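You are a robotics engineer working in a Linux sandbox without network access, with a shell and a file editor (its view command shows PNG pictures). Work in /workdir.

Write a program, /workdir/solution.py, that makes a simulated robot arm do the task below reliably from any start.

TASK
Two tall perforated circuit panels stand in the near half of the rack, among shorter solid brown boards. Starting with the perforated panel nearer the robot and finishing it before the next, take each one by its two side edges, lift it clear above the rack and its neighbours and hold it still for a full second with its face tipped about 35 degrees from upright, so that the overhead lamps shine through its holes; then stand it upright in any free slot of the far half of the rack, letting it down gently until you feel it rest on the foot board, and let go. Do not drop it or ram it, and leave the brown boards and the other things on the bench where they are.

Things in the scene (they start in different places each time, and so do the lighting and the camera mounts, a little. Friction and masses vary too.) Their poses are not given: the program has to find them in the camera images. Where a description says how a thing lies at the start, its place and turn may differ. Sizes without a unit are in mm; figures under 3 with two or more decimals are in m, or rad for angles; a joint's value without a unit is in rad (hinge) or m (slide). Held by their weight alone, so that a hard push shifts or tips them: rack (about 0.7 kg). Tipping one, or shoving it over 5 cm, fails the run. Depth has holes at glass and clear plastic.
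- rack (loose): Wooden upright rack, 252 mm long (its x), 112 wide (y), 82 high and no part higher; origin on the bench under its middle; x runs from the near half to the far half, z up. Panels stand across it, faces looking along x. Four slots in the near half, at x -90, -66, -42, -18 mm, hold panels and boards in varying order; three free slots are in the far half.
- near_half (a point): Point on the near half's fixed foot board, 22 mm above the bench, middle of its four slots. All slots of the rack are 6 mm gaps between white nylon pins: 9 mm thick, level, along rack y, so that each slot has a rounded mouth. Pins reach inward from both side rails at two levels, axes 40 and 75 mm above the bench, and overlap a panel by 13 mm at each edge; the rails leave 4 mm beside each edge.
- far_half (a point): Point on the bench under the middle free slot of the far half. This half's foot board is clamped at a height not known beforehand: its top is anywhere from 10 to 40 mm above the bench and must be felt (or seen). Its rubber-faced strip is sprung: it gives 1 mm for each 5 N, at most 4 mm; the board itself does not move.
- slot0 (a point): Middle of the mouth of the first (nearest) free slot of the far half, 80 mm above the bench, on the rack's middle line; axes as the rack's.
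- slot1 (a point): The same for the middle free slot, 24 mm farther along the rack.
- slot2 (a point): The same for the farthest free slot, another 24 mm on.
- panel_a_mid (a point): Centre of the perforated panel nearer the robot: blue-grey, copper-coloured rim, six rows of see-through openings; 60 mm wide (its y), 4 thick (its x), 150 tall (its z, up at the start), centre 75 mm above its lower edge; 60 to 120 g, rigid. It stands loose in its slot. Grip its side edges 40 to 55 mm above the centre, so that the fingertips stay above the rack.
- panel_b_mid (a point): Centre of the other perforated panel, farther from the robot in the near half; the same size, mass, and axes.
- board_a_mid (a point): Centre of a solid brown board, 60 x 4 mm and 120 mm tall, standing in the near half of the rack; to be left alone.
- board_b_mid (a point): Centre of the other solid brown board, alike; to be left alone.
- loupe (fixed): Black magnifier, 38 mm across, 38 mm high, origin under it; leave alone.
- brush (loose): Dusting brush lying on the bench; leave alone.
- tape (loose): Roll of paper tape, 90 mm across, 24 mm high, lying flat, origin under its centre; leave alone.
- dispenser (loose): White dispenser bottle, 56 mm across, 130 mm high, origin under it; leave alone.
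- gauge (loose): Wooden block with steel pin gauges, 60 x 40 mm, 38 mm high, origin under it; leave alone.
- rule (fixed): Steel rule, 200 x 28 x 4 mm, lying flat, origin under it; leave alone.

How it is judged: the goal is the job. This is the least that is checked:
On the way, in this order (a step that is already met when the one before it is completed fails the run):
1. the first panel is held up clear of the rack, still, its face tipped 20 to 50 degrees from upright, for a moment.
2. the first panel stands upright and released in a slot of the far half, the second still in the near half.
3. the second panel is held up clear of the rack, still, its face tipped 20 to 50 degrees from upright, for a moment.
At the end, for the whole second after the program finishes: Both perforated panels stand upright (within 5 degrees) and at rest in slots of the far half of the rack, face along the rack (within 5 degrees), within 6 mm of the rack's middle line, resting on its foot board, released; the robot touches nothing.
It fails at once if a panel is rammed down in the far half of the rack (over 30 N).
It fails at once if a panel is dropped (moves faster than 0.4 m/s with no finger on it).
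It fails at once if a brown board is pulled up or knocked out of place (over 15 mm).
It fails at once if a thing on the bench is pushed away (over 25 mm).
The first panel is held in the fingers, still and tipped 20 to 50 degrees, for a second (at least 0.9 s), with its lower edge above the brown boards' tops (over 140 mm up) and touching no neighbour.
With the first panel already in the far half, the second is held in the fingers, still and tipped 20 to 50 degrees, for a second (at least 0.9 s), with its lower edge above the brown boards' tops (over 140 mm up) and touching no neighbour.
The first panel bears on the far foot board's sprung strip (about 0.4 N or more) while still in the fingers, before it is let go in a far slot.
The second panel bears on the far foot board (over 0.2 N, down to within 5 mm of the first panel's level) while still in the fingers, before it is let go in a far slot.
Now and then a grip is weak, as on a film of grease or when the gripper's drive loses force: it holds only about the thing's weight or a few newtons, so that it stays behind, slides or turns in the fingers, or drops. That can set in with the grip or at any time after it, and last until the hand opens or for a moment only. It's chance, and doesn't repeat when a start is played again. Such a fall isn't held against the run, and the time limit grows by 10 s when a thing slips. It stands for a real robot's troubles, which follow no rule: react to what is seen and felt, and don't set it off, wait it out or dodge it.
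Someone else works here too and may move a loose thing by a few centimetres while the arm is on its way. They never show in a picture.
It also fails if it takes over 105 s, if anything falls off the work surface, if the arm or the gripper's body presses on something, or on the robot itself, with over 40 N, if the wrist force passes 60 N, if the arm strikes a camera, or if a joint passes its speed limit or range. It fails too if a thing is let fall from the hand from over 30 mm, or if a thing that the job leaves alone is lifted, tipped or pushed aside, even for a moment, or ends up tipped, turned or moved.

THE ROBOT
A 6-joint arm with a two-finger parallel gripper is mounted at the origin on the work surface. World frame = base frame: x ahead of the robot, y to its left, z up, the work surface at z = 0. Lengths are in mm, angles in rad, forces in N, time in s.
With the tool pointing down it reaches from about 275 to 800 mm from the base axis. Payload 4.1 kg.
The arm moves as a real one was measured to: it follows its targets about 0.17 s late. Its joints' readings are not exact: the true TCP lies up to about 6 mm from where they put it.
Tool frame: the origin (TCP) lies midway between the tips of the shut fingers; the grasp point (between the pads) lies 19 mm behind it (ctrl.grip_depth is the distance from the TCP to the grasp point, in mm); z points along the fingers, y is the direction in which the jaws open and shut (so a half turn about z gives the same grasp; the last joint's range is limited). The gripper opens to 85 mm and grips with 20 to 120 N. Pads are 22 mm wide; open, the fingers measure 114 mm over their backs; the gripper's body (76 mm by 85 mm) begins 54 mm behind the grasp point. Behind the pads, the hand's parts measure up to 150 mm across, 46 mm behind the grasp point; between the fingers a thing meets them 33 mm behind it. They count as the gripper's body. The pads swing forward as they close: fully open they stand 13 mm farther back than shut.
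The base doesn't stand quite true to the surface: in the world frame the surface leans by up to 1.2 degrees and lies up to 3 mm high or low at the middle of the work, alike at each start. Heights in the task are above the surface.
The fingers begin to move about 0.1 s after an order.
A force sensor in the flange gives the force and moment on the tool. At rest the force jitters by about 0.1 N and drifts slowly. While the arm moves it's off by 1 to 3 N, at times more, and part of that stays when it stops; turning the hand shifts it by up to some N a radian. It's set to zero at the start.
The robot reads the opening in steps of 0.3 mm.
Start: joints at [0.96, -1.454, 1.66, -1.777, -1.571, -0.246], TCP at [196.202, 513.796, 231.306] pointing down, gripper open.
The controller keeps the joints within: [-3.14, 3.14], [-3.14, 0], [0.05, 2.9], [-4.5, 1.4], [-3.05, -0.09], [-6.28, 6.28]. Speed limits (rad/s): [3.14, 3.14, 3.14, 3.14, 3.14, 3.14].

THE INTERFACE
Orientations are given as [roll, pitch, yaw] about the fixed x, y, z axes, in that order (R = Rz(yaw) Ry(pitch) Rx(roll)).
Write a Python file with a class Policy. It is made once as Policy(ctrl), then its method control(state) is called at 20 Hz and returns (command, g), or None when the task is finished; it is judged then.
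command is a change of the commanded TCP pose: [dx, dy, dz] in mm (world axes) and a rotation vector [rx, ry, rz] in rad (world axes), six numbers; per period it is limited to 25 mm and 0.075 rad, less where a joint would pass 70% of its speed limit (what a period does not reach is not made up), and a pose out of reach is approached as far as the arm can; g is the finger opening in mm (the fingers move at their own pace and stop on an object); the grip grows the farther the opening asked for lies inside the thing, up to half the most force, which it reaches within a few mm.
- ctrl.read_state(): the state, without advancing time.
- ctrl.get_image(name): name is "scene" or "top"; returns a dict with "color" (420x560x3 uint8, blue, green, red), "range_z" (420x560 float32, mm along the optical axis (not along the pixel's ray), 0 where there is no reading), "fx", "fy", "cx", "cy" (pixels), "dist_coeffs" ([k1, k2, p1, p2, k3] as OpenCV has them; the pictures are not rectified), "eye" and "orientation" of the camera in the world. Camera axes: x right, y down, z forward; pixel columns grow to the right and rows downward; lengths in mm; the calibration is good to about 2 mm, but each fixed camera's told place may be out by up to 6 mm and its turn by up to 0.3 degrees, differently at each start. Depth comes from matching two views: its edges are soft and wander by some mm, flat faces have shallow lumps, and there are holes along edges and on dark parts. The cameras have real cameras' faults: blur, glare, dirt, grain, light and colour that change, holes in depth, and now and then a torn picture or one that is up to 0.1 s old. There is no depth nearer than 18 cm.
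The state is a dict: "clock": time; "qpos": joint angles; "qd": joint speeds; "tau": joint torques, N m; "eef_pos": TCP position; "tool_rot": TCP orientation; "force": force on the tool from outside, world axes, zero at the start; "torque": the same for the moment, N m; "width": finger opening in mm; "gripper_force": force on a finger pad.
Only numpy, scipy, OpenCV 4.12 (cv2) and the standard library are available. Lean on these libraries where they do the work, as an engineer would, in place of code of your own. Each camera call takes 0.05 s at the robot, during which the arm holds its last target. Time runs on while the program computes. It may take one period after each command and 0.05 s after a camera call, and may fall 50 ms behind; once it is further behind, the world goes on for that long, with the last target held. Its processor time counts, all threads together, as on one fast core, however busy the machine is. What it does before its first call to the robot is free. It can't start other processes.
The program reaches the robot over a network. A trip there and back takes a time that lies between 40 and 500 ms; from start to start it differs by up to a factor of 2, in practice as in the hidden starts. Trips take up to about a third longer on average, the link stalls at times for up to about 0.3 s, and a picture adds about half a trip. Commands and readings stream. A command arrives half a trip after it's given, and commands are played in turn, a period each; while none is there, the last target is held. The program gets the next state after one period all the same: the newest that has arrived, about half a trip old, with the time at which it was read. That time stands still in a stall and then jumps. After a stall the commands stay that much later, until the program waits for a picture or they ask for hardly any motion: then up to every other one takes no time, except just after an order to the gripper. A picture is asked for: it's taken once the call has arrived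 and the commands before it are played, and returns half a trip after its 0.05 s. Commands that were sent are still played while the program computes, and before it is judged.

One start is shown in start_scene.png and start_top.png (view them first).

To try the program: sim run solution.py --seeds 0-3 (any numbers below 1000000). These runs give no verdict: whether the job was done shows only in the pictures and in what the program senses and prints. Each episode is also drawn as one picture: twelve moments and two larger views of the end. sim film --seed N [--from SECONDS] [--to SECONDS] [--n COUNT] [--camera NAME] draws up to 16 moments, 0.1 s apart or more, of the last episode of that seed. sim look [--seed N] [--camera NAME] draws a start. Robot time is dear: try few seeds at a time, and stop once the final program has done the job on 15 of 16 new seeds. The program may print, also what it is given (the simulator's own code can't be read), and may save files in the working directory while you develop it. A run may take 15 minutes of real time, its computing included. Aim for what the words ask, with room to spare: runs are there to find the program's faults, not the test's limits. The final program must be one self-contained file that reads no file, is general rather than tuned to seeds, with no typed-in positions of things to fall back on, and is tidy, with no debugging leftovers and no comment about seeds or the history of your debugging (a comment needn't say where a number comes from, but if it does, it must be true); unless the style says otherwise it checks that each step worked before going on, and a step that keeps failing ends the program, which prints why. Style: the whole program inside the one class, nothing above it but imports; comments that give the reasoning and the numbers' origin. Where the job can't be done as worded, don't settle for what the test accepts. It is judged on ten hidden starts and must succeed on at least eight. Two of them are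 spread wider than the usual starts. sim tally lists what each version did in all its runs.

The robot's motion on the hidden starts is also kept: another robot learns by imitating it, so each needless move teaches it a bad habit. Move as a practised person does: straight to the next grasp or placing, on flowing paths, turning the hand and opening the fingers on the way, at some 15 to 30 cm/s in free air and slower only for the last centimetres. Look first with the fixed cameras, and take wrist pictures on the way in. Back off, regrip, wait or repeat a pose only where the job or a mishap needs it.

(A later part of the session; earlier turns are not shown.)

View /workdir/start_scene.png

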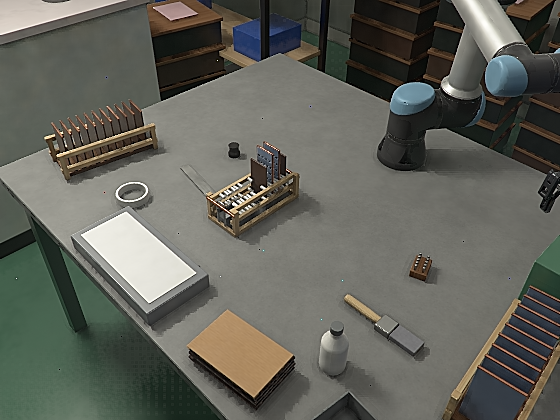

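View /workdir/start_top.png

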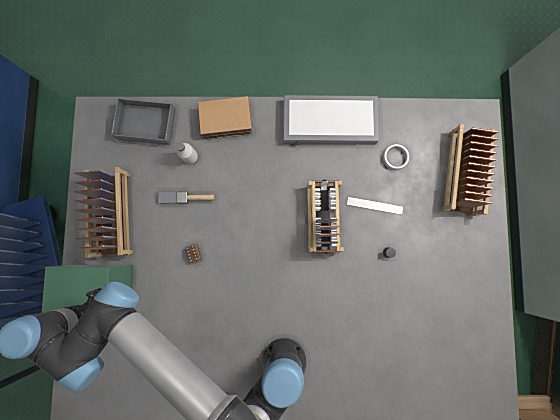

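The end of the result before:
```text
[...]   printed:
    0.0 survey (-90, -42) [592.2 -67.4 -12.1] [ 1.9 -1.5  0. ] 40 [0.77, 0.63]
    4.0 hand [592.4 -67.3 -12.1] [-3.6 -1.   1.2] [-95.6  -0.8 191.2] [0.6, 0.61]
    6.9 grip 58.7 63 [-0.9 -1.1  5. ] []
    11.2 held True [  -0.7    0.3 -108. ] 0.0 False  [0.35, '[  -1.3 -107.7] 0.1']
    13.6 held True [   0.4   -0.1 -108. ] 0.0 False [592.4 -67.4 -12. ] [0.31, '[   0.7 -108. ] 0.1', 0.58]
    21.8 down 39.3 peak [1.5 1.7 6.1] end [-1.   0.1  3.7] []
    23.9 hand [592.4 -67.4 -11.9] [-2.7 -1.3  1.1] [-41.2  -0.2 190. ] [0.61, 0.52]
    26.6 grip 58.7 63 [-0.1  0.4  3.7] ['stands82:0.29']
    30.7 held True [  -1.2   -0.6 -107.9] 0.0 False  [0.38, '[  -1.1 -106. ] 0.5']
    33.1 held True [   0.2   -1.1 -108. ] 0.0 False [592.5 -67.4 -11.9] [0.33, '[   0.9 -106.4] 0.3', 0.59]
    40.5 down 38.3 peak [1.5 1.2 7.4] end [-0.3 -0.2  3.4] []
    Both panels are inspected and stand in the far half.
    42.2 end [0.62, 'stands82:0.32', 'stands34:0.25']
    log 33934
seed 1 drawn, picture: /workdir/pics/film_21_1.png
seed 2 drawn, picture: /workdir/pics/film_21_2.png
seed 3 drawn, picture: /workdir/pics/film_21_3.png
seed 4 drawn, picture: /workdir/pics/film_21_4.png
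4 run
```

```bash
cd /workdir; cat > tl.py <<'E'
import pickle,sys,numpy as np
np.set_printoptions(precision=1,suppress=True,linewidth=200)
log,pics=pickle.load(open(f'logs/r{sys.argv[1]}.pkl','rb')); a,b,k=map(float,sys.argv[2:5])
for i,(tag,st,p,g) in enumerate(log):
    if a<=st['clock']<=b and i%k==0: print(tag,round(st['clock'],2),round(p[2],1),st['eef_pos'],st['force'],st['torque']*100,g,round(st['width'],1),round(st['gripper_force'],1))
E
python3 tl.py 36274 9 31 4
```

View /workdir/pics/film_21_3.png

```text
insp 9.17 297.1 [ 570.5 -136.4  301.7] [ 0.3 -1.8 -0.8] [-6.8 38.9 -2.5] 50 58.7 64.3
insp 9.37 296.5 [ 591.8 -135.6  299.8] [-0.8 -2.4 -1.4] [-6.5 66.8 -3.1] 50 58.7 64.3
insp 9.56 296.5 [ 611.7 -134.8  297.6] [ 0.2 -3.4 -0.5] [-8.  89.  -3.6] 50 58.7 64.3
insp 9.74 296.5 [ 623.8 -134.1  296.3] [-0.  -2.7 -0.8] [ -9.7 106.5  -4. ] 50 58.7 64.3
insp 9.96 296.5 [ 627.4 -133.8  296.2] [-0.6 -2.1 -0.6] [ -8.7 109.7  -2.5] 50 58.7 64.3
insp 10.13 296.5 [ 627.8 -133.8  296.3] [-0.7 -2.  -0.3] [ -9.3 110.9  -2. ] 50 58.7 64.3
insp 10.38 296.5 [ 627.8 -133.8  296.3] [-0.4 -2.2 -0.6] [ -7.7 110.1  -2.8] 50 58.7 64.3
insp 10.57 296.5 [ 627.8 -133.8  296.3] [-0.5 -1.8 -0.7] [ -7.8 111.2  -1.3] 50 58.7 64.3
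insp 10.78 296.5 [ 627.8 -133.8  296.3] [-0.6 -1.9 -0.7] [ -8.2 111.4  -2.3] 50 58.7 64.3
insp 11.53 296.4 [ 627.8 -133.8  296.3] [-0.3 -1.9 -0.9] [ -7.  110.6  -2.7] 50 58.7 64.3
insp 11.72 294.8 [ 627.8 -133.8  296.3] [-0.5 -2.  -0.4] [ -8.3 111.2  -1.8] 50 59.3 35.5
insp 11.93 291.4 [ 627.9 -133.7  296.2] [-0.5 -1.6 -0.9] [ -8.  112.3  -2.2] 50 59.3 35.4
insp 12.14 287.7 [ 631.3 -133.8  295.3] [-0.6 -1.7 -1. ] [ -8.3 109.7  -1.7] 50 59.3 35.4
insp 12.32 283.4 [ 641.5 -133.8  293.1] [ 0.  -2.3 -0.9] [-8.4 93.2 -2.4] 50 59.3 35.4
insp 12.53 267.2 [ 655.8 -133.4  289.8] [-0.5 -2.2 -0.7] [-7.6 68.1 -0.7] 50 59.3 35.4
insp 12.76 237.5 [ 673.1 -133.   285.9] [-0.1 -2.3 -1.2] [-7.7 33.1 -2.4] 50 59.3 35.4
insp 12.92 223.4 [ 683.8 -132.6  279.7] [ 2.3 -1.9 -1.3] [-6.6  5.3 -2.5] 50 59.3 35.4
insp 13.16 222.7 [ 690.4 -132.   252.5] [ 0.6 -1.7 -1.7] [-4.4 -2.9 -2.6] 50 59.3 35.4
down 14.52 222.7 [ 691.  -131.7  222.6] [ 0.5 -1.8 -1.4] [-3.6 -0.   0.3] 50 59.3 35.4
down 14.72 220.4 [ 691.  -131.7  222.6] [ 0.4 -1.4 -1.4] [-4.2 -1.1 -0.8] 50 59.3 35.4
down 14.88 208.3 [ 691.  -131.7  222.6] [ 0.1 -1.4 -1.6] [-3.6 -1.9 -0.4] 50 59.3 35.4
down 14.93 194.3 [ 691.  -131.7  222.6] [ 0.4 -1.6 -1.4] [-4.6 -0.7 -1. ] 50 59.3 35.4
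down 15.28 189.9 [ 691.2 -131.5  217. ] [ 0.1 -2.  -1.7] [-4.   1.2 -2. ] 50 59.3 35.4
down 15.51 189.8 [ 691.7 -131.3  211. ] [ 1.2 -1.9 -1.5] [-5.1  3.8 -2. ] 50 59.3 35.4
down 15.69 189.8 [ 692.2 -130.9  198.9] [ 1.2 -2.1 -1.9] [-5.6  8.6 -1.7] 50 59.3 35.4
down 15.92 189.7 [ 692.6 -130.6  190.9] [ 0.2 -2.3 -1.4] [-6.  11.3 -2.2] 50 59.3 35.4
down 16.12 188.2 [ 692.6 -130.5  189.8] [ 0.  -2.5 -1.3] [-6.3 10.2 -2. ] 50 59.3 35.4
down 16.32 187.6 [ 692.7 -130.5  189.7] [ 0.1 -2.4 -1. ] [-5.4 10.8 -2.7] 50 59.3 35.4
down 16.52 187.1 [ 692.7 -130.5  188.6] [-0.2 -2.3 -1.3] [-6.2 12.  -1.4] 50 59.3 35.4
down 16.71 186.1 [ 692.7 -130.5  187.8] [-0.3 -2.4 -1.5] [-4.6 13.2 -1.8] 50 59.3 35.4
down 16.91 185.4 [ 692.7 -130.5  187.2] [-0.3 -1.8 -1.5] [-5.6 13.8 -2.9] 50 59.3 35.4
down 17.12 184.7 [ 692.7 -130.5  186.3] [ 0.4 -2.  -1.2] [-5.6 12.  -1.5] 50 59.3 35.4
down 17.32 183.8 [ 692.7 -130.5  185.5] [ 0.6 -1.5 -1.2] [-6.  11.5 -2.5] 50 59.3 35.4
down 17.49 183.1 [ 692.7 -130.5  185. ] [ 0.2 -1.3 -1.1] [-5.5 12.2 -0.3] 50 59.3 35.4
down 17.69 182.5 [ 692.7 -130.5  184.2] [ 0.3 -1.7 -1. ] [-5.2 11.8 -0.7] 50 59.3 35.4
down 17.88 181.7 [ 692.7 -130.5  183.4] [ 0.8 -1.4 -1.4] [-3.8  7.2 -0.3] 50 59.3 35.4
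down 18.12 180.9 [ 692.7 -130.5  182.7] [ 0.5 -2.  -0.8] [-5.6  2.2 -0.5] 50 59.3 35.4
down 18.31 174.2 [ 692.7 -130.5  181.9] [ 1.5 -2.4 -0.8] [-6.1  2.1 -1.7] 50 59.3 35.4
down 18.52 158.4 [ 692.7 -130.5  181.1] [ 1.5 -3.1 -0.9] [-7.2  3.1 -2. ] 50 59.3 35.4
down 18.69 146.0 [ 692.8 -130.5  178.1] [ 0.  -1.3 -1.5] [-5.4 10.4  0.1] 50 59.3 35.4
down 18.92 144.1 [ 692.9 -130.4  164.9] [ 0.5 -2.2 -0.5] [-5.6 11.8 -2.4] 50 59.3 35.4
down 19.12 143.9 [ 692.8 -130.3  150.1] [-0.2 -1.9 -1.6] [-3.6 10.3 -1.7] 50 59.3 35.4
down 19.32 143.7 [ 692.9 -130.2  144.9] [ 0.5 -2.5 -0.8] [-5.7  3.3 -0.9] 50 59.3 35.4
down 19.47 142.3 [ 692.9 -130.2  144. ] [ 0.4 -2.1 -0.9] [-6.3  7.  -1.1] 50 59.3 35.4
down 19.72 141.7 [ 692.9 -130.2  143.7] [ 0.7 -2.3 -0.8] [-6.   7.1 -1.4] 50 59.3 35.4
down 19.9 141.1 [ 692.9 -130.2  142.8] [ 0.7 -1.8 -0.5] [-7.4  6.2 -1.5] 50 59.3 35.4
down 20.09 140.2 [ 692.9 -130.2  141.9] [ 0.3 -1.4 -0.7] [-4.5  7.4 -0.4] 50 59.3 35.4
down 20.29 139.5 [ 692.9 -130.2  141.4] [-0.1 -1.9 -1.2] [-5.8  8.9 -1.8] 50 59.3 35.4
down 20.51 138.9 [ 692.9 -130.2  140.5] [-0.2 -1.7 -1. ] [-4.8  8.9 -1. ] 50 59.3 35.4
down 20.71 138.0 [ 692.9 -130.2  139.7] [ 0.3 -2.2 -1.2] [-6.5  8.3 -1.7] 50 59.3 35.4
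down 20.89 137.3 [ 692.9 -130.2  139.1] [ 0.4 -2.1 -1.3] [-5.1  8.1 -0.7] 50 59.3 35.4
down 21.1 136.6 [ 692.9 -130.2  138.3] [ 0.2 -2.  -1.2] [-3.8  8.6 -1.8] 50 59.3 35.4
down 21.31 135.8 [ 692.9 -130.2  137.6] [ 0.4 -2.1 -0.8] [-5.2  7.8 -2.2] 50 59.3 35.4
down 21.45 135.2 [ 692.9 -130.2  137.1] [ 0.5 -2.3 -0.9] [-6.   7.5 -2.6] 50 59.3 35.4
down 21.72 134.4 [ 692.9 -130.2  136.1] [ 0.6 -2.4 -0.5] [-5.6  7.7 -1.3] 50 59.3 35.4
down 21.88 133.7 [ 693.  -130.2  135.6] [ 0.8 -1.8  0.4] [-1.8  9.9 -0.7] 50 59.3 35.4
down 22.12 135.1 [ 693.1 -130.2  134.9] [ 0.4 -2.   2.5] [ 6.6 11.1 -1.7] 50 59.3 35.6
down 22.32 135.1 [ 693.2 -130.2  134.3] [ 0.7 -1.6  3.4] [6.2 4.1 0.1] 50 59.3 35.6
down 22.5 135.1 [ 693.1 -130.2  134.9] [ 0.6 -1.9  0.5] [-1.3  3.   0.6] 50 59.3 35.5
after 22.72 135.1 [ 693.  -130.2  135.1] [ 0.6 -2.  -0.2] [-6.6  2.2 -0.7] 85 59.3 35.4
after 22.92 135.1 [ 693.  -130.2  135.1] [ 0.5 -2.  -0.2] [-6.   2.2 -0.6] 85 59.3 35.4
after 23.1 135.1 [ 693.  -130.2  135.1] [ 0.1 -1.8 -0.1] [-4.5 10.4 -2.9] 85 67.4 0.0
pick 23.32 137.0 [ 693.  -130.2  135.1] [ 0.6 -1.8 -0. ] [-4.3  9.6 -1.8] 85 84.9 0.0
pick 23.48 154.1 [ 693.  -130.2  135.1] [ 0.4 -1.6 -0.3] [-6.6 10.3 -1.6] 85 84.9 0.0
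pick 23.67 180.8 [ 692.9 -130.2  135.4] [ 0.5 -1.7 -0.6] [-4.7 10.6 -2.4] 85 84.9 0.0
pick 23.89 191.2 [ 692.9 -130.2  144.2] [ 1.  -0.9 -1.2] [-4.9 11.3 -2.6] 85 84.9 0.0
pick 24.12 188.8 [ 691.8 -130.4  169.9] [ 0.5 -1.3 -1.5] [-3.6  5.2 -0.8] 85 84.9 0.0
pick 24.31 186.6 [ 675.9 -131.1  186.8] [ 1.4 -1.9 -1.1] [-3.5 -0.7 -1.6] 85 84.9 0.0
pick 24.52 186.1 [ 632.9 -133.2  189.8] [ 0.7 -2.3 -0. ] [-6.8  5.9 -2.7] 85 84.9 0.0
pick 24.71 186.1 [ 591.2 -135.   187.9] [ 0.4 -3.6 -0.3] [-7.  14.3 -1.7] 85 84.9 0.0
pick 25.46 183.7 [ 566.6 -135.8  186.1] [ 0.4 -1.2 -0.7] [-4.2 -0.8  0.3] 85 84.9 0.0
pick 25.64 171.1 [ 566.6 -135.8  186.1] [ 0.6 -1.2 -0.7] [-4.2  1.  -1.6] 85 84.9 0.0
pick 25.86 154.0 [ 566.7 -135.8  185. ] [ 1.4 -2.2 -0.1] [-4.9 -0.5 -2.5] 85 84.9 0.0
pick 26.06 137.2 [ 566.6 -135.6  176.9] [ 0.7 -2.1 -1.5] [-4.6  1.5  0.1] 85 84.9 0.0
pick 26.26 127.2 [ 566.4 -135.4  162.2] [ 0.7 -1.8  0.1] [-3.6 -0.9 -1.6] 85 84.9 0.0
pick 26.46 126.1 [ 566.2 -135.2  145.4] [ 0.8 -1.3 -0.5] [-4.4  0.1 -1.2] 85 84.9 0.0
pick 26.67 126.1 [ 566.  -134.9  131.3] [ 0.8 -2.2 -0.8] [-6.4  0.8 -1.2] 85 84.9 0.0
pick 26.82 126.1 [ 565.9 -134.8  127.1] [ 0.4 -2.6 -0.8] [-5.5  0.  -4.3] 50 84.9 0.0
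pick 27.02 126.1 [ 565.9 -134.8  126.2] [ 0.6 -2.3 -0.6] [-4.3  0.  -1.7] 50 84.9 0.0
pick 27.23 126.1 [ 565.9 -134.8  126.1] [ 0.6 -2.7 -0.3] [-6.5 -0.5 -1. ] 50 83.6 0.0
pick 27.43 126.1 [ 566.1 -134.9  126.3] [ 0.6 -3.1  4.7] [-6.8  5.8 -2.8] 50 58.7 63.7
insp 27.67 127.1 [ 566.1 -134.9  126.4] [-0.3 -2.4  2.4] [-0.  10.4 -1.9] 50 58.7 63.4
insp 27.82 137.0 [ 566.  -134.8  126.2] [ 0.2 -2.5 -1. ] [-0.9 -0.2 -1.9] 50 59.9 6.6
insp 28.02 163.8 [ 565.9 -134.8  126.4] [-0.2 -2.7 -2.1] [-5.7  0.6 -1.1] 50 59.9 6.5
insp 28.25 204.8 [ 565.8 -134.8  132. ] [ 0.9 -3.  -2.8] [-7.8 -0.7 -2.5] 50 59.9 6.2
insp 28.47 247.5 [ 565.8 -135.   152.3] [-0.3 -1.4 -2.8] [-2.3  1.8 -1.1] 50 59.9 5.5
insp 28.67 278.5 [ 565.9 -135.4  188. ] [ 0.1 -2.6 -1.8] [-4.9  0.5 -1.2] 85 49.9 0.0
pick 29.41 278.3 [ 565.2 -135.8  278.4] [ 0.2 -2.2 -0.6] [-6.7  1.6 -2.4] 85 84.9 0.0
pick 29.6 264.3 [ 565.2 -135.7  278.5] [ 0.5 -2.1 -1.1] [-5.7  1.3 -2.8] 85 84.9 0.0
pick 29.79 220.2 [ 565.2 -135.8  278.4] [ 0.3 -1.8 -0.9] [-4.7  2.1  0.4] 85 84.9 0.0
pick 29.98 189.5 [ 565.4 -135.7  272.4] [ 0.5 -2.1  0.7] [-3.3  1.4 -1. ] 85 84.9 0.0
pick 30.2 186.1 [ 565.9 -135.7  238.2] [-0.2 -2.7 -0.5] [-4.4  0.8 -1.6] 85 84.9 0.0
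pick 30.97 186.1 [ 565.6 -135.2  186.1] [ 0.3 -1.5  0.1] [-5.   0.2 -1.5] 85 84.9 0.0
```

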